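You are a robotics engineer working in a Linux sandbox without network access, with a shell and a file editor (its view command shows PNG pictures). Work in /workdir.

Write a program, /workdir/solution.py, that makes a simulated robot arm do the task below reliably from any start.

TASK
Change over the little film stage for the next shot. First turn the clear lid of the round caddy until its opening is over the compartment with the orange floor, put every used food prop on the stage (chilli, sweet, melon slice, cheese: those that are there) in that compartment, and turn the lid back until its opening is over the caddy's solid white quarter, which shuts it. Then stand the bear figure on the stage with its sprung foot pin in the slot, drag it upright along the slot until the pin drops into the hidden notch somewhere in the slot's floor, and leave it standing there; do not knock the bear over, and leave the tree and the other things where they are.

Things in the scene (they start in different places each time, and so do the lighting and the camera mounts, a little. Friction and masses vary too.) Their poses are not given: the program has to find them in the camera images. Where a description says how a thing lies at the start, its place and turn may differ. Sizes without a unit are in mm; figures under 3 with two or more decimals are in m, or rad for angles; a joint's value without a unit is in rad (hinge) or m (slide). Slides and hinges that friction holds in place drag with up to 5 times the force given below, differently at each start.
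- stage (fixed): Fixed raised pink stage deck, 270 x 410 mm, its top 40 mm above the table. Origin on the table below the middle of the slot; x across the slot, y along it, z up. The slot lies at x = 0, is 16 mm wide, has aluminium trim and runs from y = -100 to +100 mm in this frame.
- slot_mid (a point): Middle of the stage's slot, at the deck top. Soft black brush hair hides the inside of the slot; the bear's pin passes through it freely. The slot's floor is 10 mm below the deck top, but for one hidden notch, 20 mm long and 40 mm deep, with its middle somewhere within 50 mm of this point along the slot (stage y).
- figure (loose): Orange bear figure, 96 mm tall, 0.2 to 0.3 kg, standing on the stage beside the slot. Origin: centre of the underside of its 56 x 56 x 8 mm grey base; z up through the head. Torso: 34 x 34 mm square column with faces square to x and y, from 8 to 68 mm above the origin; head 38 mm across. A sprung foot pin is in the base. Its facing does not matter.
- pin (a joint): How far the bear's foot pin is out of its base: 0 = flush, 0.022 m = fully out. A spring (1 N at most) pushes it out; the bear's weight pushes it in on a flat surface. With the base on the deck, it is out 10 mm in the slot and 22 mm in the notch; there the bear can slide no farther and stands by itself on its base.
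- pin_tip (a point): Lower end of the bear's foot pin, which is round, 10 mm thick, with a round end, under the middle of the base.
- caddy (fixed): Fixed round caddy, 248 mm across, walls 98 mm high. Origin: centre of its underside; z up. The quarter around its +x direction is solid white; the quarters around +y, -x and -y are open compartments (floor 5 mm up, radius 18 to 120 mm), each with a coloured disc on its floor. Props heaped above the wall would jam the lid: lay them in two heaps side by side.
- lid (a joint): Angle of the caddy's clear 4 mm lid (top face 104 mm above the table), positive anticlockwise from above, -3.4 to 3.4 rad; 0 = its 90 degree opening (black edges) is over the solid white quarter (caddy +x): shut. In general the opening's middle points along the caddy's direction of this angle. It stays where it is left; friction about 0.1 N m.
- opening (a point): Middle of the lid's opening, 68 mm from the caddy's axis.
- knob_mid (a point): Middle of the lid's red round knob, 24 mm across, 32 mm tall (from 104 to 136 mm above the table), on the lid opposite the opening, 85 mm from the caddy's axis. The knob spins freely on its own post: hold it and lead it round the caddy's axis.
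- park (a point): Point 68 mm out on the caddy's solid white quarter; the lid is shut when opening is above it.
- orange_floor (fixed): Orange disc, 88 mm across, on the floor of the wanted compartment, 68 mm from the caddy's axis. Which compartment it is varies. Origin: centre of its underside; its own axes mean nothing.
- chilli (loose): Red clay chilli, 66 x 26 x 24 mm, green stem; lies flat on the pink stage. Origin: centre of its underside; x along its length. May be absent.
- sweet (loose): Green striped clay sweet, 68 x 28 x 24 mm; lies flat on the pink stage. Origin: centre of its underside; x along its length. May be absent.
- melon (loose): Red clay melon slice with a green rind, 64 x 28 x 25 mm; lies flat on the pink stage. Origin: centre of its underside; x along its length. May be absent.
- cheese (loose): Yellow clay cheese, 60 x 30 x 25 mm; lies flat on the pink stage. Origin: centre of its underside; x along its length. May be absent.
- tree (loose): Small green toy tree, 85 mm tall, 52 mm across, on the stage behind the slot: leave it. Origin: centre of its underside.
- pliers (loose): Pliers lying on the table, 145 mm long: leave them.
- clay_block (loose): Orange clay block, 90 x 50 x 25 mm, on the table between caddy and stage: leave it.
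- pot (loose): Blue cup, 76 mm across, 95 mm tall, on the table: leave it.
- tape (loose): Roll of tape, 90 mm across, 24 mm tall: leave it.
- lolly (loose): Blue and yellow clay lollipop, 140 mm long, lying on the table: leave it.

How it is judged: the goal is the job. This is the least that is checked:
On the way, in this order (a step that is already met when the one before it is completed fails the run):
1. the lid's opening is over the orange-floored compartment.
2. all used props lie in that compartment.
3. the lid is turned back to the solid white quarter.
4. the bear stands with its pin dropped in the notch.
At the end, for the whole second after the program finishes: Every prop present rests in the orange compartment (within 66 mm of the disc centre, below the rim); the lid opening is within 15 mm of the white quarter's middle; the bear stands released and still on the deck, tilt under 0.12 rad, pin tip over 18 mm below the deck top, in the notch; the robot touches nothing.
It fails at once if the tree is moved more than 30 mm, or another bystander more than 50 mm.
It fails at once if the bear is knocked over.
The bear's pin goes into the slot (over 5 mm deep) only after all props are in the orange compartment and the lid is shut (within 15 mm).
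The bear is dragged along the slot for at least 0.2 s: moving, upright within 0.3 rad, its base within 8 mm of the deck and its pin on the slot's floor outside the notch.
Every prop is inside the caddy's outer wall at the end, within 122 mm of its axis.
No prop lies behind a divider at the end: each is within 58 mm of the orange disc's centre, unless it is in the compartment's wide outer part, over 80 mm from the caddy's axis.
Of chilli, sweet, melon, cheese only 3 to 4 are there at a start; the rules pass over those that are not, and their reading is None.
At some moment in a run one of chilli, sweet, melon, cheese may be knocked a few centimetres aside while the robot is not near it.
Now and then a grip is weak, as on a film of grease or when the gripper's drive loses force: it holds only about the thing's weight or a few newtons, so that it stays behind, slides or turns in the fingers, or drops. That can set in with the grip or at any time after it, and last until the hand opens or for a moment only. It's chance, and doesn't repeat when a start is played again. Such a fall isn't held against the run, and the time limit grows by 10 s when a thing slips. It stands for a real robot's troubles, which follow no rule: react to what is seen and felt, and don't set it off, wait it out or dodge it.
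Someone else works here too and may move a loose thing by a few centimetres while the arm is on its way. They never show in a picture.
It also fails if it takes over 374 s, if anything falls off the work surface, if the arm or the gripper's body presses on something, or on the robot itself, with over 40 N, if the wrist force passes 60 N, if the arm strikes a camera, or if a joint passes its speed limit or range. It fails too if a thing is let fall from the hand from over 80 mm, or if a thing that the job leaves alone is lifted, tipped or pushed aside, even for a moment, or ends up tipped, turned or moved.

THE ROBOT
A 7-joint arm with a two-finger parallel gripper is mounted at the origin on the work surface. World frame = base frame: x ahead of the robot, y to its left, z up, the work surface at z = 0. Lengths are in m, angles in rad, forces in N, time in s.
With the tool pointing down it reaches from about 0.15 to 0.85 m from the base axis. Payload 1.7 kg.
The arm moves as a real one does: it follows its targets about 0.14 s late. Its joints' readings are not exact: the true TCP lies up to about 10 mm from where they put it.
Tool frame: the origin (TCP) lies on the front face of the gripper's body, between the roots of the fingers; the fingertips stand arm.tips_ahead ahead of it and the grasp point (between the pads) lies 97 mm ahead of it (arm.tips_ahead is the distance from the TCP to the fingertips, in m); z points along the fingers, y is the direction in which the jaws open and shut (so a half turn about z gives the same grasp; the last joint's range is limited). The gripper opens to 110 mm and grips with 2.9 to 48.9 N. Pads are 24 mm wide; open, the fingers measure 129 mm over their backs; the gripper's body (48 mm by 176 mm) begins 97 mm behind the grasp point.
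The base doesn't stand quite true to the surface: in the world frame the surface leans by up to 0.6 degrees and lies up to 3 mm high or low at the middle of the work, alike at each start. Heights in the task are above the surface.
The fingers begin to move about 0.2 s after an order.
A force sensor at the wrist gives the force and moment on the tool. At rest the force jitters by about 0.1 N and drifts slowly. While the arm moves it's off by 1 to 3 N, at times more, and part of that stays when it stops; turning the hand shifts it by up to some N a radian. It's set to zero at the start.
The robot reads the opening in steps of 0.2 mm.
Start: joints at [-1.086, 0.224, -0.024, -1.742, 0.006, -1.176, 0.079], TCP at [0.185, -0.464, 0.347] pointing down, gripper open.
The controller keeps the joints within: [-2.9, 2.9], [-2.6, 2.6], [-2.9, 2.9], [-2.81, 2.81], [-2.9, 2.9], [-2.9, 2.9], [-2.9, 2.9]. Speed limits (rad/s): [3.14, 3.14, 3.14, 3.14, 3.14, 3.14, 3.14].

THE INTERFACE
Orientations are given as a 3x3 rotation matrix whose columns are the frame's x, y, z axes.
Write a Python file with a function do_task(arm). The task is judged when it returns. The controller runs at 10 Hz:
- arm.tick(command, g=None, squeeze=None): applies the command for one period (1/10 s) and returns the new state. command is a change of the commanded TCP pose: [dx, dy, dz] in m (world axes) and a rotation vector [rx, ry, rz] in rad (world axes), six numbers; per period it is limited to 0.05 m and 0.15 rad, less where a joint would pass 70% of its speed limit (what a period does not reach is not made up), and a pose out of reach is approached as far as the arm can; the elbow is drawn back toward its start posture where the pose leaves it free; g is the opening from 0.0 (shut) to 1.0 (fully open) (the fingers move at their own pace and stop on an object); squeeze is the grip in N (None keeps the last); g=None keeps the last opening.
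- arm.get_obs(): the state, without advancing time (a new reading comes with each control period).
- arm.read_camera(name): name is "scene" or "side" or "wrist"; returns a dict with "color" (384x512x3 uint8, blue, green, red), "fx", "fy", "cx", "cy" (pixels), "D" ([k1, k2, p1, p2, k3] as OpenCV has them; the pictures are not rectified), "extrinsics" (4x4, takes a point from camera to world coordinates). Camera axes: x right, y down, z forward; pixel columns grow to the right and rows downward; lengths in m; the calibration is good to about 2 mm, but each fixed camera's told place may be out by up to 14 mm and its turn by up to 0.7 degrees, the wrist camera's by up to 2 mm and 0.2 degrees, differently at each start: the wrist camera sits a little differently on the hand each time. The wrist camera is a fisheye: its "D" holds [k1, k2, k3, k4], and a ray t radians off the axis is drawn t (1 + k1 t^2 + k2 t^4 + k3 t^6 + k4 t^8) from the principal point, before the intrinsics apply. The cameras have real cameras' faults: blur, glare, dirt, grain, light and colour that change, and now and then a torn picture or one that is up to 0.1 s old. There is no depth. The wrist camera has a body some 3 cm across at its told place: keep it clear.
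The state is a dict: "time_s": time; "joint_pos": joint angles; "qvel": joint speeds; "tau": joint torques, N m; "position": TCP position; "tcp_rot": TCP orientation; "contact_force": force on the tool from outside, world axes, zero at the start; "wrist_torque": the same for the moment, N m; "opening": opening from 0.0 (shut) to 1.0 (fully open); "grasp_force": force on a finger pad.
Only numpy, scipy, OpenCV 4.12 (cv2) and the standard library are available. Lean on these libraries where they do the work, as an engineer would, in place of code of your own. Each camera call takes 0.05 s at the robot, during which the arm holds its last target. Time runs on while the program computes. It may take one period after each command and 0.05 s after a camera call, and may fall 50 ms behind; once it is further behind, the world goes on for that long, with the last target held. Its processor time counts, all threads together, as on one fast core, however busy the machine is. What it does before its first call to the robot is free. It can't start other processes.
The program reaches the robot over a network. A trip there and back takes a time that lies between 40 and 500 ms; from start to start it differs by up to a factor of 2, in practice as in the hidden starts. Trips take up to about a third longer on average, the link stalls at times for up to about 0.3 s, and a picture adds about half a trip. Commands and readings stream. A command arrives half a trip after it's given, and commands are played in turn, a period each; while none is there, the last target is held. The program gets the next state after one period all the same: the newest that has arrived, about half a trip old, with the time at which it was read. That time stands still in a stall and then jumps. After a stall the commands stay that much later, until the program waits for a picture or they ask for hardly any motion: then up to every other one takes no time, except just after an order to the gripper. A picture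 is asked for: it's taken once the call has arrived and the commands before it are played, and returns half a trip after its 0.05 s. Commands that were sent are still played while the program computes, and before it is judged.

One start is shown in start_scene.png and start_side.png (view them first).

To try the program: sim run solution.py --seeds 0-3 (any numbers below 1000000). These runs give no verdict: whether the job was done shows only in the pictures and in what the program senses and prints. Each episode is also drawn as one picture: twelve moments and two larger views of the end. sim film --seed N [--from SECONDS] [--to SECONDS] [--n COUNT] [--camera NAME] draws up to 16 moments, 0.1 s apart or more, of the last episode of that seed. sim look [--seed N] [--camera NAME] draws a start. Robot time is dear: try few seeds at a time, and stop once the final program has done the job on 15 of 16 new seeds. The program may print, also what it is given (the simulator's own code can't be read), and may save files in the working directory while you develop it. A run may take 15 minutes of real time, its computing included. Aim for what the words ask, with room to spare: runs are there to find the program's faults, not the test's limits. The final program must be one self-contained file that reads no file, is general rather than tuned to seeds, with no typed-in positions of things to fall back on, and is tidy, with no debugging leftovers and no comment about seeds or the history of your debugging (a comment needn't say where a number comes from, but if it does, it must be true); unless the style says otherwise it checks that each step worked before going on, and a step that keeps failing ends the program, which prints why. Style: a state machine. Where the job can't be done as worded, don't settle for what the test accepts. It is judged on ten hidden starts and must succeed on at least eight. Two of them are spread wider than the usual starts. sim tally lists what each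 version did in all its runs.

```bash
cd /workdir; ls -la; sim --help; nproc; python3 -c "import cv2,scipy,numpy;print(cv2.__version__,scipy.__version__,numpy.__version__)"
```

View /workdir/start_scene.png

View /workdir/start_side.png

```text
total 576
drwxr-xr-x  3 agent agent   4096 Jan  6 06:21 .
drwxr-xr-x 23 root  root    4096 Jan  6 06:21 ..
drwxr-xr-x  2 agent agent   4096 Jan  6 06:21 pics
-rw-r--r--  1 agent agent 250510 Jan  1  1970 start_scene.png
-rw-r--r--  1 agent agent 321366 Jan  1  1970 start_side.png
usage: sim [-h] {run,look,film,tally} ...

positional arguments:
  {run,look,film,tally}

options:
  -h, --help            show this help message and exit
4
4.12.0 1.16.1 2.3.5
```

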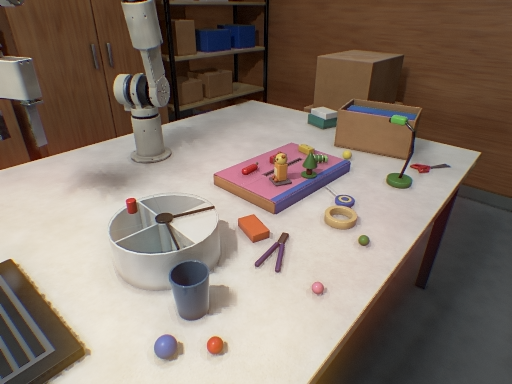

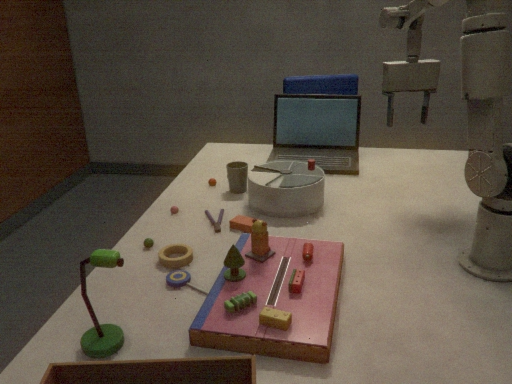

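```bash
cd /workdir; for c in run look film tally; do sim $c --help; done; ls pics; sim tally
```

```text
usage: sim run [-h] [--seeds SEEDS] [--film] program

positional arguments:
  program

options:
  -h, --help     show this help message and exit
  --seeds SEEDS
  --film
usage: sim look [-h] [--seed SEED] [--camera CAMERA]

options:
  -h, --help       show this help message and exit
  --seed SEED
  --camera CAMERA
usage: sim film [-h] [--seed SEED] [--from START] [--to STOP] [--n N]
                [--camera CAMERA]

options:
  -h, --help       show this help message and exit
  --seed SEED
  --from START
  --to STOP
  --n N
  --camera CAMERA
usage: sim tally [-h] [program]

positional arguments:
  program

options:
  -h, --help  show this help message and exit
no runs yet
```

```bash
cd /workdir; for s in 0 1 2 3 4 5; do sim look --seed $s; done; sim look --seed 0 --camera wrist; ls pics
```

```text
picture: /workdir/pics/look_1.png
picture: /workdir/pics/look_2.png
picture: /workdir/pics/look_3.png
picture: /workdir/pics/look_4.png
picture: /workdir/pics/look_5.png
picture: /workdir/pics/look_6.png
picture: /workdir/pics/look_7.png
look_1.png
look_2.png
look_3.png
look_4.png
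look_5.png
look_6.png
look_7.png
```

```bash
cd /workdir; python3 -c "
import cv2,numpy as np
im=[cv2.imread(f'pics/look_{i}.png') for i in range(1,8)]
print([i.shape for i in im])
cv2.imwrite('m.png',np.vstack([np.hstack(im[:3]),np.hstack(im[3:6])]))"
```

View /workdir/m.png

View /workdir/pics/look_7.png

```text
[(384, 512, 3), (384, 512, 3), (384, 512, 3), (384, 512, 3), (384, 512, 3), (384, 512, 3), (384, 512, 3)]
```

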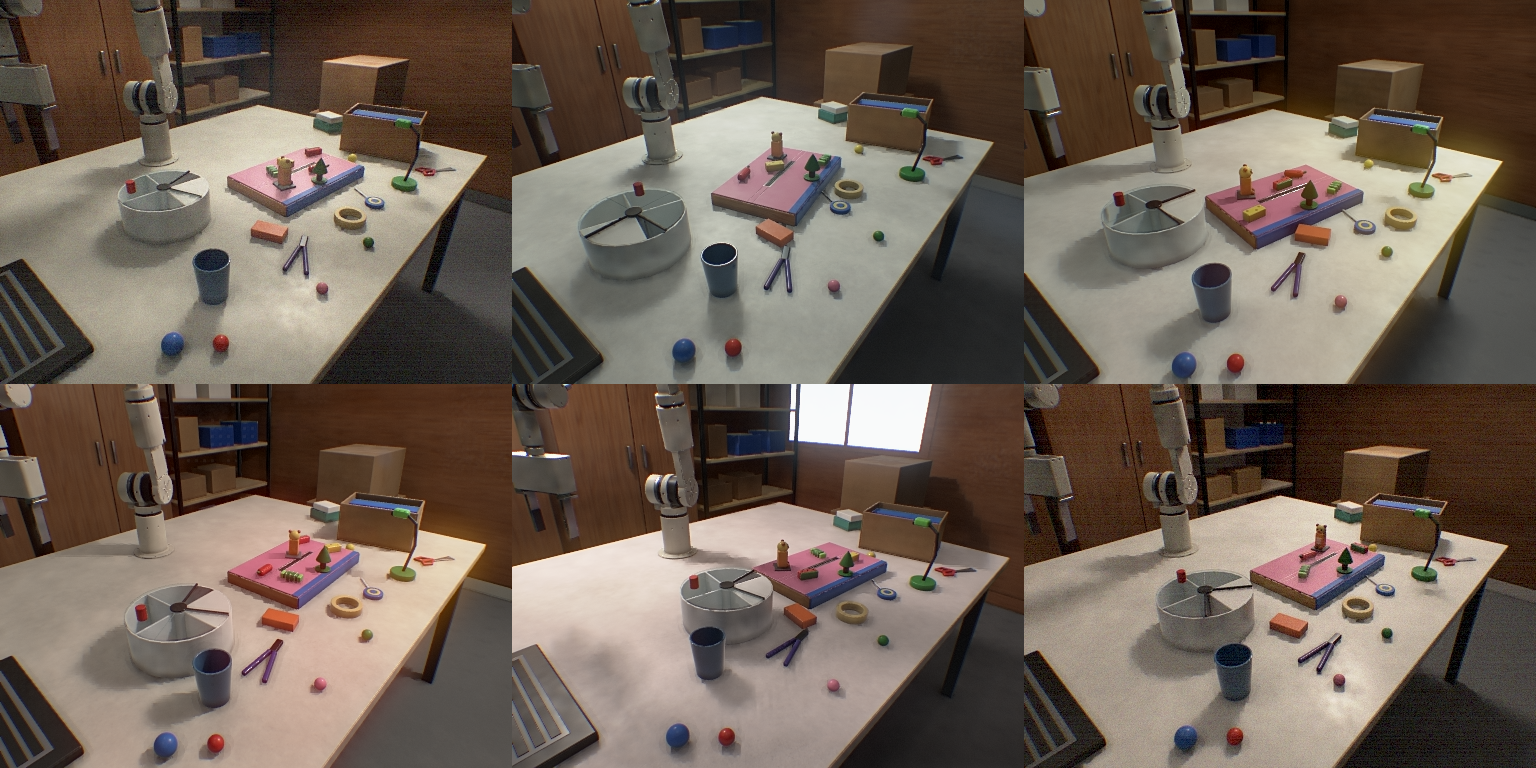

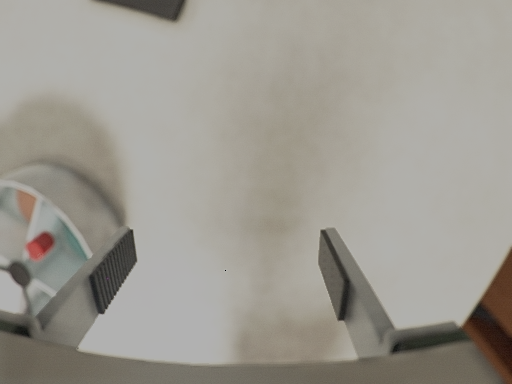

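```bash
cd /workdir; mkdir -p d; cat > ex1.py <<'E'
import numpy as np, pickle, time
from scipy.spatial.transform import Rotation as Ro
np.set_printoptions(precision=4,suppress=True,linewidth=150)
def do_task(arm):
    o=arm.get_obs(); print(o, arm.tips_ahead, [a for a in dir(arm) if not a.startswith('_')])
    out=[]
    for n in ('scene','side','wrist'):
        c=arm.read_camera(n); print(n,{k:v for k,v in c.items() if k!='color'}); out.append((n,c,arm.get_obs()))
    T=np.eye(4);T[:3,:3]=o['tcp_rot'];T[:3,3]=o['position']
    print(np.linalg.inv(T)@c['extrinsics'])
    p=np.array(o['position']);R=np.array(o['tcp_rot'])
    def go(P,Rt):
        nonlocal p,R
        d=np.array(P)-p; r=Ro.from_matrix(Rt@R.T).as_rotvec()
        n=int(max(np.linalg.norm(d)/.02,np.linalg.norm(r)/.08))+3
        s=np.linspace(0,1,n+1); s=s*s*(3-2*s)
        for k in np.diff(s): o=arm.tick(np.r_[d*k,r*k])
        p=np.array(P);R=Rt
        for i in range(8):
            o=arm.tick(np.zeros(6))
        print(o['time_s'],o['position']-p,o['joint_pos'],o['contact_force'],Ro.from_matrix(Rt@o['tcp_rot'].T).as_rotvec())
    x=R[:,0]; yaw0=np.arctan2(x[1],x[0]); print('yaw',yaw0)
    def RR(a): return np.array([[np.cos(a),np.sin(a),0],[np.sin(a),-np.cos(a),0],[0,0,-1]])
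    base=yaw0-np.arctan2(p[1],p[0])
    base=round(base/(np.pi/2))*np.pi/2
    for P in ([.35,-.25,.38],[.4,-.2,.30],[.38,0,.40],[.38,.15,.38],[.38,.15,.28]):
        go(P,RR(base))
        out.append(('wrist',arm.read_camera('wrist'),arm.get_obs()))
    pickle.dump(out,open('d/ex1_%d.pkl'%(time.time()*1000),'wb'))
E
sim run ex1.py --seeds 0; ls d
```

```text
seed 0: ran (14.72 s)
  peaks (forces smoothed over 0.04 s; joint_speed as a share of its limit): {'wrist_N': 0.82, 'joint_speed': 0.17}
  printed:
    {'time_s': 0.0, 'joint_pos': array([-1.0863,  0.2236, -0.0239, -1.7425,  0.0058, -1.1758,  0.0792]), 'qvel': array([-0.0009, -0.0005, -0.0008,  0.0008,  0.0004,  0.0016,  0.0005]), 'tau': array([ -0.0383, -21.2692,  -0.7452,  11.7369,  -0.4755,   0.0025,   0.0131]), 'position': array([ 0.1854, -0.4643,  0.3471]), 'tcp_rot': array([[ 0.3707, -0.9287, -0.    ],
           [-0.9287, -0.3707,  0.0002],
           [-0.0002, -0.0001, -1.    ]]), 'contact_force': array([0., 0., 0.]), 'wrist_torque': array([-0.0029, -0.0018, -0.0043]), 'grasp_force': 0.0, 'opening': 1.0010331702011965} 0.1087 ['Unreachable', 'get_obs', 'read_camera', 'tick', 'tips_ahead']
    scene {'fx': 345.69066666666663, 'fy': 345.25333333333333, 'cx': 259.22266666666667, 'cy': 191.72933333333333, 'D': array([-0.0562,  0.0644,  0.0006,  0.0008, -0.0208]), 'extrinsics': array([[ 0.754 ,  0.3035, -0.5825,  1.1658],
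           [ 0.6568, -0.3388,  0.6737, -0.7187],
           [ 0.0071, -0.8905, -0.4549,  0.5436],
           [ 0.    ,  0.    ,  0.    ,  1.    ]])}
    side {'fx': 487.04, 'fy': 487.04, 'cx': 261.47333333333336, 'cy': 204.72666666666666, 'D': array([-0.0193,  0.    ,  0.    ,  0.    ,  0.    ]), 'extrinsics': array([[-0.9782, -0.0877,  0.1882,  0.3603],
           [-0.2077,  0.4079, -0.8891,  1.134 ],
           [ 0.0012, -0.9088, -0.4172,  0.6455],
           [ 0.    ,  0.    ,  0.    ,  1.    ]])}
    wrist {'fx': 335.44000000000005, 'fy': 335.20000000000005, 'cx': 255.5, 'cy': 191.5, 'D': array([-0.012,  0.   ,  0.   ,  0.   ]), 'extrinsics': array([[-0.9284, -0.3565, -0.1046,  0.201 ],
           [-0.3716,  0.8904,  0.2628, -0.5491],
           [-0.0006,  0.2828, -0.9592,  0.4164],
           [ 0.    ,  0.    ,  0.    ,  1.    ]])}
    [[ 0.0009 -0.9592 -0.2826  0.0845]
     [ 1.      0.001  -0.0002  0.017 ]
     [ 0.0005 -0.2826  0.9592 -0.0693]
     [ 0.      0.      0.      1.    ]]
    yaw -1.1909956338437127
    3.6917 [-0.0002 -0.0001  0.0001] [-0.6733  0.0328  0.1573 -1.8785 -0.0057 -1.2303 -0.5139] [-9.7565 -3.9868 -0.2466] [0.0004 0.0003 0.0003]
    5.8333 [-0.0005 -0.0001 -0.0001] [-0.4681  0.1461  0.1106 -1.9596 -0.0196 -1.0372 -0.3486] [-9.361  -4.0494 -0.248 ] [ 0.0006 -0.0006  0.0002]
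    8.525 [-0.0002 -0.0001  0.0001] [-0.0484 -0.0829  0.1503 -1.943   0.0133 -1.2803  0.0981] [-9.6394 -4.0621  0.0406] [-0.0004  0.0003  0.0006]
    10.8333 [-0.0001 -0.0003  0.0001] [ 0.2885 -0.016   0.1913 -1.9286  0.003  -1.2286  0.4793] [-9.5018 -4.0245  0.0358] [0.0002 0.0002 0.0005]
    12.825 [-0.0004 -0.0004 -0.    ] [ 0.4124  0.1018  0.0725 -2.0681 -0.01   -0.9724  0.4899] [-9.1373 -3.7541 -0.1143] [ 0.001   0.0001 -0.0003]
seed 0 drawn, picture: /workdir/pics/film_1_0.png
1 run
ex1_1799216581207.pkl
```

```bash
cd /workdir; python3 -c "
import cv2,numpy as np,pickle,glob
o=pickle.load(open(glob.glob('d/ex1*')[0],'rb'))
im=[cv2.resize(c['color'],None,fx=1.8,fy=1.8,interpolation=cv2.INTER_CUBIC) for n,c,_ in o[3:]]
cv2.imwrite('m.png',np.vstack([np.hstack(im[:2]),np.hstack(im[3:5])]))"
```

View /workdir/m.png

View /workdir/pics/film_1_0.png

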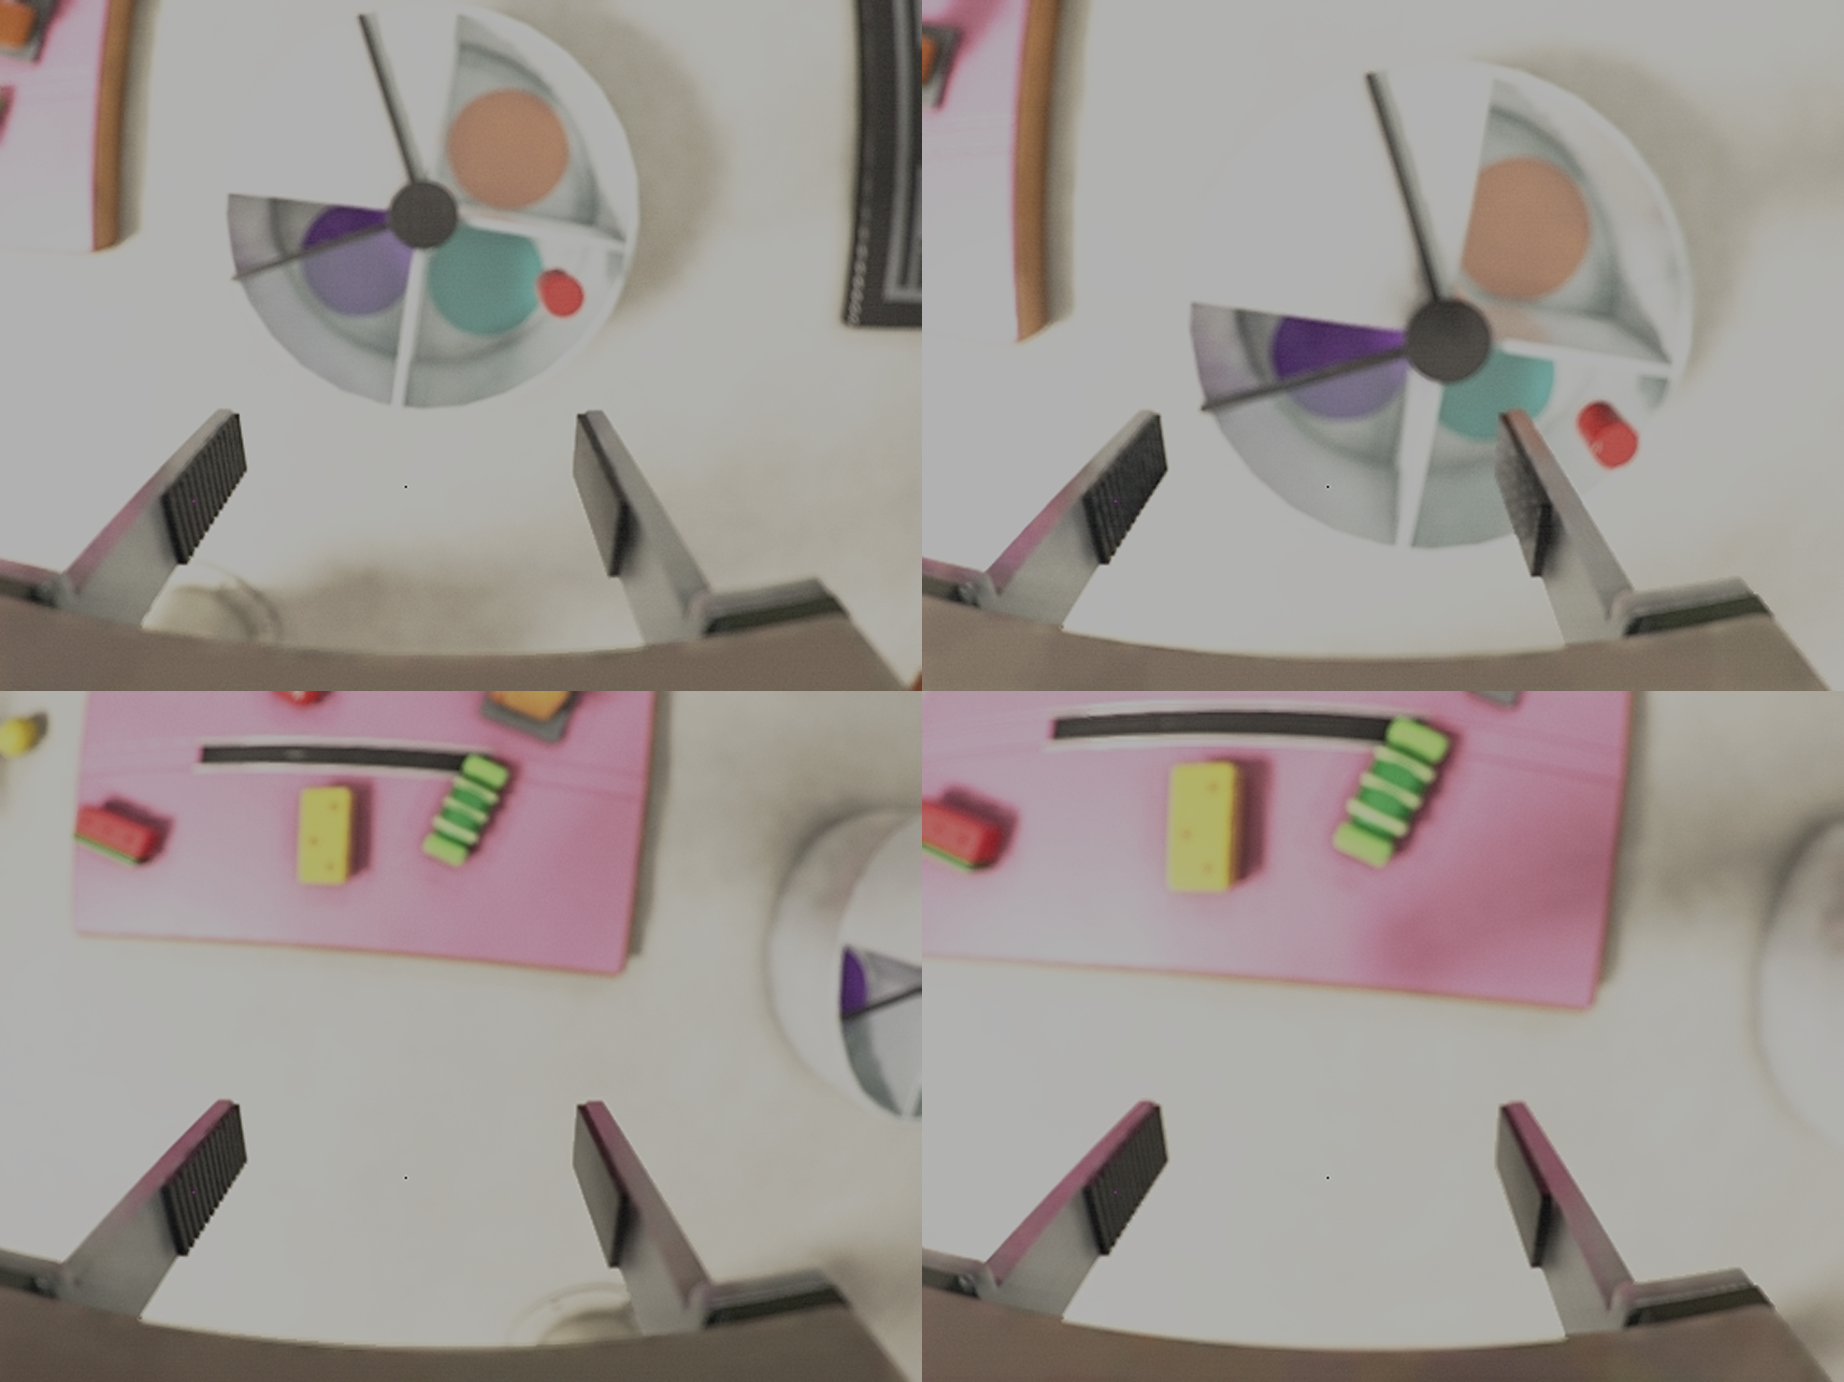

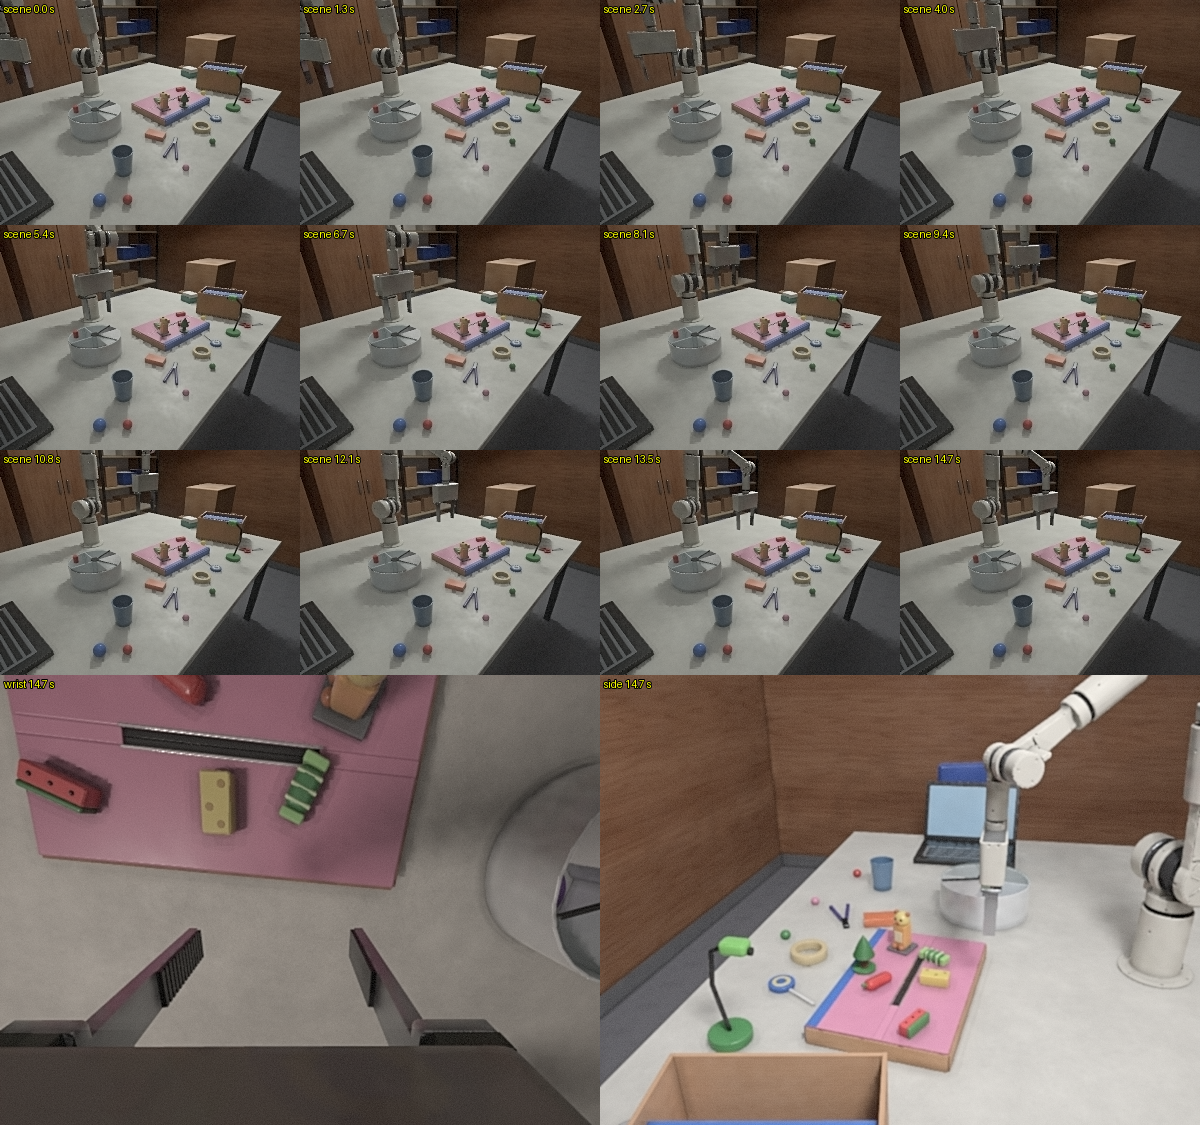

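```bash
cd /workdir; cat > ex2.py <<'E'
import numpy as np, pickle, time
from scipy.spatial.transform import Rotation as Ro
np.set_printoptions(precision=4,suppress=True,linewidth=150)
def do_task(arm):
    o=arm.get_obs()
    out=[]
    for n in ('scene','side'):
        c=arm.read_camera(n); out.append((n,c,arm.get_obs()))
    p=np.array(o['position']);R=np.array(o['tcp_rot'])
    def go(P,Rt,g=None):
        nonlocal p,R
        d=np.array(P)-p; r=Ro.from_matrix(Rt@R.T).as_rotvec()
        n=int(max(np.linalg.norm(d)/.025,np.linalg.norm(r)/.08))+3
        s=np.linspace(0,1,n+1); s=s*s*(3-2*s)
        for k in np.diff(s): o=arm.tick(np.r_[d*k,r*k],g=g)
        p=np.array(P);R=Rt
        for i in range(4):
            o=arm.tick(np.zeros(6))
    def RR(a): return np.array([[np.cos(a),np.sin(a),0],[np.sin(a),-np.cos(a),0],[0,0,-1]])
    for P in ([.42,-.22,.40],[.46,0,.55],[.48,.17,.45],[.52,.17,.28]):
        go(P,RR(0))
        t=arm.get_obs()['time_s']
        out.append(('wrist',arm.read_camera('wrist'),arm.get_obs()))
        o=arm.tick(np.zeros(6));print(t,out[-1][2]['time_s'],o['time_s'],o['position']-p,o['contact_force'])
    pickle.dump(out,open('d/ex2_%d.pkl'%(time.time()*1000),'wb'))
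E
sim run ex2.py --seeds 1-8; ls d
```

```bash
cd /workdir; cat > ex3.py <<'E'
import numpy as np, pickle, time
from scipy.spatial.transform import Rotation as Ro
np.set_printoptions(precision=4,suppress=True,linewidth=150)
def do_task(arm):
    o=arm.get_obs()
    p=np.array(o['position']);R=np.array(o['tcp_rot'])
    def go(P,Rt,g=None):
        nonlocal p,R
        d=np.array(P)-p; r=Ro.from_matrix(Rt@R.T).as_rotvec()
        n=int(max(np.linalg.norm(d)/.025,np.linalg.norm(r)/.08))+3
        s=np.linspace(0,1,n+1); s=s*s*(3-2*s)
        for k in np.diff(s): o=arm.tick(np.r_[d*k,r*k],g=g)
        p=np.array(P);R=Rt
        for i in range(6):
            o=arm.tick(np.zeros(6))
        return o
    def RR(a): return np.array([[np.cos(a),np.sin(a),0],[np.sin(a),-np.cos(a),0],[0,0,-1]])
    go([.3,.35,.35],RR(0),.3)
    o=go([.3,.35,.125],RR(0)); f0=o['contact_force']
    out=[arm.read_camera('side'),arm.read_camera('wrist')]
    for i in range(60):
        o=arm.tick([0,0,-.0006,0,0,0]); p[2]-=.0006
        f=o['contact_force']-f0
        print(round(o['time_s'],2),p[2].round(4),o['position'],f)
        if f[2]>6: break
    for i in range(8):
        o=arm.tick(np.zeros(6));print(round(o['time_s'],2),p[2].round(4),o['position'],o['contact_force']-f0)
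    go([.3,.35,.2],RR(np.pi/2))
    out+=[arm.read_camera('side')]
    for i in range(15):
        o=arm.tick(np.zeros(6),g=0,squeeze=20);print(round(o['time_s'],2),o['opening'],o['grasp_force'])
    out+=[arm.read_camera('side'),arm.read_camera('wrist')]
    pickle.dump(out,open('d/ex3.pkl','wb'))
E
sim run ex3.py --seeds 0
```

```text
seed 1: ran (11.16 s)
  peaks (forces smoothed over 0.04 s; joint_speed as a share of its limit): {'wrist_N': 0.91, 'joint_speed': 0.18}
  printed:
    2.9167 3.375 3.4667 [-0.0001 -0.0001  0.    ] [2.139  6.6878 0.1543]
    5.1667 5.6167 5.7417 [-0.0001 -0.     -0.    ] [2.1102 6.7137 0.1945]
    7.1333 7.625 7.7083 [-0.0001 -0.0003  0.0001] [2.2734 6.6207 0.1539]
    9.025 9.45 9.6083 [-0.0001 -0.      0.0001] [2.2504 6.7009 0.2133]
seed 2: ran (10.87 s)
  peaks (forces smoothed over 0.04 s; joint_speed as a share of its limit): {'wrist_N': 0.92, 'joint_speed': 0.19}
  printed:
    2.7917 3.2 3.3167 [-0.0001 -0.0001  0.    ] [-0.1352  2.0757  0.065 ]
    5.0167 5.4667 5.575 [-0. -0. -0.] [-0.5276  2.4158  0.1079]
    6.975 7.4 7.4583 [-0.     -0.0003  0.0001] [-0.5413  2.4619  0.0967]
    8.7917 9.2083 9.3083 [-0.0002 -0.0001  0.0002] [-0.1101  2.1391 -0.0322]
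seed 3: ran (11.42 s)
  peaks (forces smoothed over 0.04 s; joint_speed as a share of its limit): {'wrist_N': 0.94, 'joint_speed': 0.18}
  printed:
    2.9583 3.45 3.5917 [-0.0001 -0.0001  0.    ] [-2.0084 -0.0312 -0.3793]
    5.2167 5.7167 5.8667 [-0.0001 -0.     -0.    ] [-1.6717  0.1344 -0.3776]
    7.25 7.7083 7.8583 [-0.0001 -0.0002  0.0001] [-2.1021  0.0542 -0.4227]
    9.175 9.6833 9.775 [-0.0001 -0.      0.0001] [-2.2154  0.2044 -0.2227]
seed 4: ran (10.97 s)
  peaks (forces smoothed over 0.04 s; joint_speed as a share of its limit): {'wrist_N': 1.7, 'joint_speed': 0.19}
  printed:
    2.7417 3.2333 3.3417 [-0.0001 -0.0001  0.    ] [ 5.0938 -1.7506  0.3496]
    5.0417 5.5417 5.65 [-0.0001 -0.     -0.    ] [ 4.9585 -1.5277 -0.144 ]
    7.0417 7.4583 7.55 [-0.0001 -0.0002  0.0001] [ 4.9998 -1.5418  0.0433]
    8.8667 9.3333 9.45 [-0.0001 -0.      0.0001] [ 4.8147 -1.7921  0.372 ]
seed 5: ran (10.62 s)
  peaks (forces smoothed over 0.04 s; joint_speed as a share of its limit): {'wrist_N': 0.91, 'joint_speed': 0.19}
  printed:
    2.85 3.2167 3.325 [-0.0001 -0.0002  0.    ] [-2.3784 -3.4246  0.152 ]
    5.025 5.4083 5.5083 [-0.0001 -0.0001 -0.    ] [-2.0147 -3.4004  0.0846]
    6.8917 7.2333 7.3583 [-0.0001 -0.0003  0.0001] [-2.4599 -3.3648 -0.1534]
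    8.6333 9.0333 9.1333 [-0.0001 -0.      0.0001] [-2.2428 -3.1099  0.2283]
seed 6: ran (11.1 s)
  peaks (forces smoothed over 0.04 s; joint_speed as a share of its limit): {'wrist_N': 0.98, 'joint_speed': 0.18}
  printed:
    2.7917 3.3583 3.4333 [-0.0001 -0.0002  0.    ] [-5.6972 -1.2675  0.0944]
    5.1583 5.625 5.7167 [-0.0001 -0.     -0.    ] [-6.01   -1.1621  0.2575]
    7.1167 7.5917 7.6833 [-0.     -0.0002  0.0001] [-5.7477 -1.1833  0.2081]
    9.0083 9.4583 9.5667 [-0.0001 -0.      0.0001] [-5.6653 -1.5454  0.0034]
seed 7: ran (10.83 s)
  peaks (forces smoothed over 0.04 s; joint_speed as a share of its limit): {'wrist_N': 1.42, 'joint_speed': 0.19}
  printed:
    2.7833 3.275 3.3833 [-0.0001 -0.0001  0.    ] [-3.1662  1.4616  0.0875]
    5.0667 5.4833 5.5833 [-0.0001 -0.0001 -0.    ] [-3.4374  1.7331 -0.1189]
    6.9833 7.3833 7.4917 [-0.0001 -0.0002  0.0001] [-3.0784  1.8526  0.2385]
    8.775 9.2083 9.3167 [-0.0001 -0.      0.0001] [-3.3323  1.7778 -0.2381]
seed 8: ran (11.03 s)
  peaks (forces smoothed over 0.04 s; joint_speed as a share of its limit): {'wrist_N': 1.37, 'joint_speed': 0.19}
  printed:
    2.8417 3.3667 3.5083 [-0.0001 -0.0001  0.    ] [ 7.8536  0.1619 -0.0686]
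    5.2167 5.6083 5.7333 [-0.0001 -0.0001 -0.    ] [ 7.7541  0.1479 -0.1767]
    7.1417 7.575 7.6833 [-0.0001 -0.0002  0.0001] [7.7198 0.122  0.2501]
    8.975 9.3833 9.5083 [-0.0002 -0.      0.0001] [7.6438 0.4192 0.0278]
seed 1 drawn, picture: /workdir/pics/film_9_1.png
seed 2 drawn, picture: /workdir/pics/film_9_2.png
seed 3 drawn, picture: /workdir/pics/film_9_3.png
seed 4 drawn, picture: /workdir/pics/film_9_4.png
seed 5 drawn, picture: /workdir/pics/film_9_5.png
seed 6 drawn, picture: /workdir/pics/film_9_6.png
seed 7 drawn, picture: /workdir/pics/film_9_7.png
seed 8 drawn, picture: /workdir/pics/film_9_8.png
8 run
ex1_1799216581207.pkl
ex2_1799216773042.pkl
ex2_1799216773242.pkl
ex2_1799216773979.pkl
ex2_1799216774598.pkl
ex2_1799216800979.pkl
ex2_1799216804070.pkl
ex2_1799216804746.pkl
ex2_1799216806858.pkl
```

```text
seed 0: ran (15.98 s)
  peaks (forces smoothed over 0.04 s; joint_speed as a share of its limit): {'wrist_N': 34.09, 'joint_speed': 0.33}
  printed:
    6.72 0.1244 [0.3    0.3499 0.125 ] [ 0.0829  0.1649 -0.1908]
    6.83 0.1238 [0.3    0.3499 0.125 ] [-0.1291  0.2629 -0.2345]
    6.92 0.1232 [0.3    0.3499 0.125 ] [-0.0457  0.2969 -0.3426]
    7.03 0.1226 [0.3    0.35   0.1249] [ 0.0284 -0.0126 -0.31  ]
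    7.13 0.122 [0.3    0.3499 0.1245] [-0.2718  0.3422 -0.0014]
    7.23 0.1214 [0.3    0.3499 0.1239] [ 0.0159  0.5343 -0.2289]
    7.32 0.1208 [0.2999 0.35   0.1235] [ 0.0738  0.1907 -0.2513]
    7.43 0.1202 [0.2999 0.35   0.1228] [-0.0024  0.1048 -0.2535]
    7.53 0.1196 [0.2999 0.35   0.1222] [ 0.2294  0.2356 -0.2249]
    7.62 0.119 [0.3    0.35   0.1217] [ 0.1489  0.2678 -0.52  ]
    7.7 0.1184 [0.2999 0.35   0.1213] [ 0.1714  0.3435 -0.3357]
    7.82 0.1178 [0.3    0.35   0.1206] [ 0.2694  0.4394 -0.2804]
    7.92 0.1172 [0.3  0.35 0.12] [ 0.1964  0.6516 -0.0207]
    8.03 0.1166 [0.3    0.35   0.1197] [-1.9977 -1.4789  8.2692]
    8.12 0.1166 [0.3    0.35   0.1197] [-3.1451 -2.1459 13.6378]
    8.23 0.1166 [0.3    0.35   0.1196] [-4.6942 -3.4268 20.3606]
    8.32 0.1166 [0.3    0.3501 0.1196] [-5.9899 -4.3604 25.4451]
    8.43 0.1166 [0.3    0.3501 0.1196] [-7.4283 -5.5608 31.2118]
    8.53 0.1166 [0.2999 0.3501 0.1196] [-7.7743 -5.7672 31.9416]
    8.63 0.1166 [0.2999 0.3501 0.1196] [-7.6986 -5.8173 31.8078]
    8.73 0.1166 [0.2999 0.3501 0.1196] [-7.6979 -5.8387 32.0135]
    8.82 0.1166 [0.2999 0.3501 0.1196] [-7.8542 -5.8892 32.0369]
    12.24 0.30097879282218604 0.0
    12.32 0.30097879282218604 0.0
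    12.41 0.30097879282218604 0.0
    12.53 0.30097879282218604 0.0
    12.64 0.2831430125067972 0.0
    12.72 0.18727569331158242 0.0
    12.84 0.0356715606307776 0.0
    12.9 0.011147362697118001 0.0
    12.98 0.0044589450788472 0.0
    13.12 0.0044589450788472 0.0
    13.24 0.0044589450788472 0.0
    13.34 0.0044589450788472 0.0
    13.43 0.0044589450788472 0.0
    13.51 0.0044589450788472 0.0
    13.59 0.0044589450788472 0.0
seed 0 drawn, picture: /workdir/pics/film_10_0.png
1 run
```

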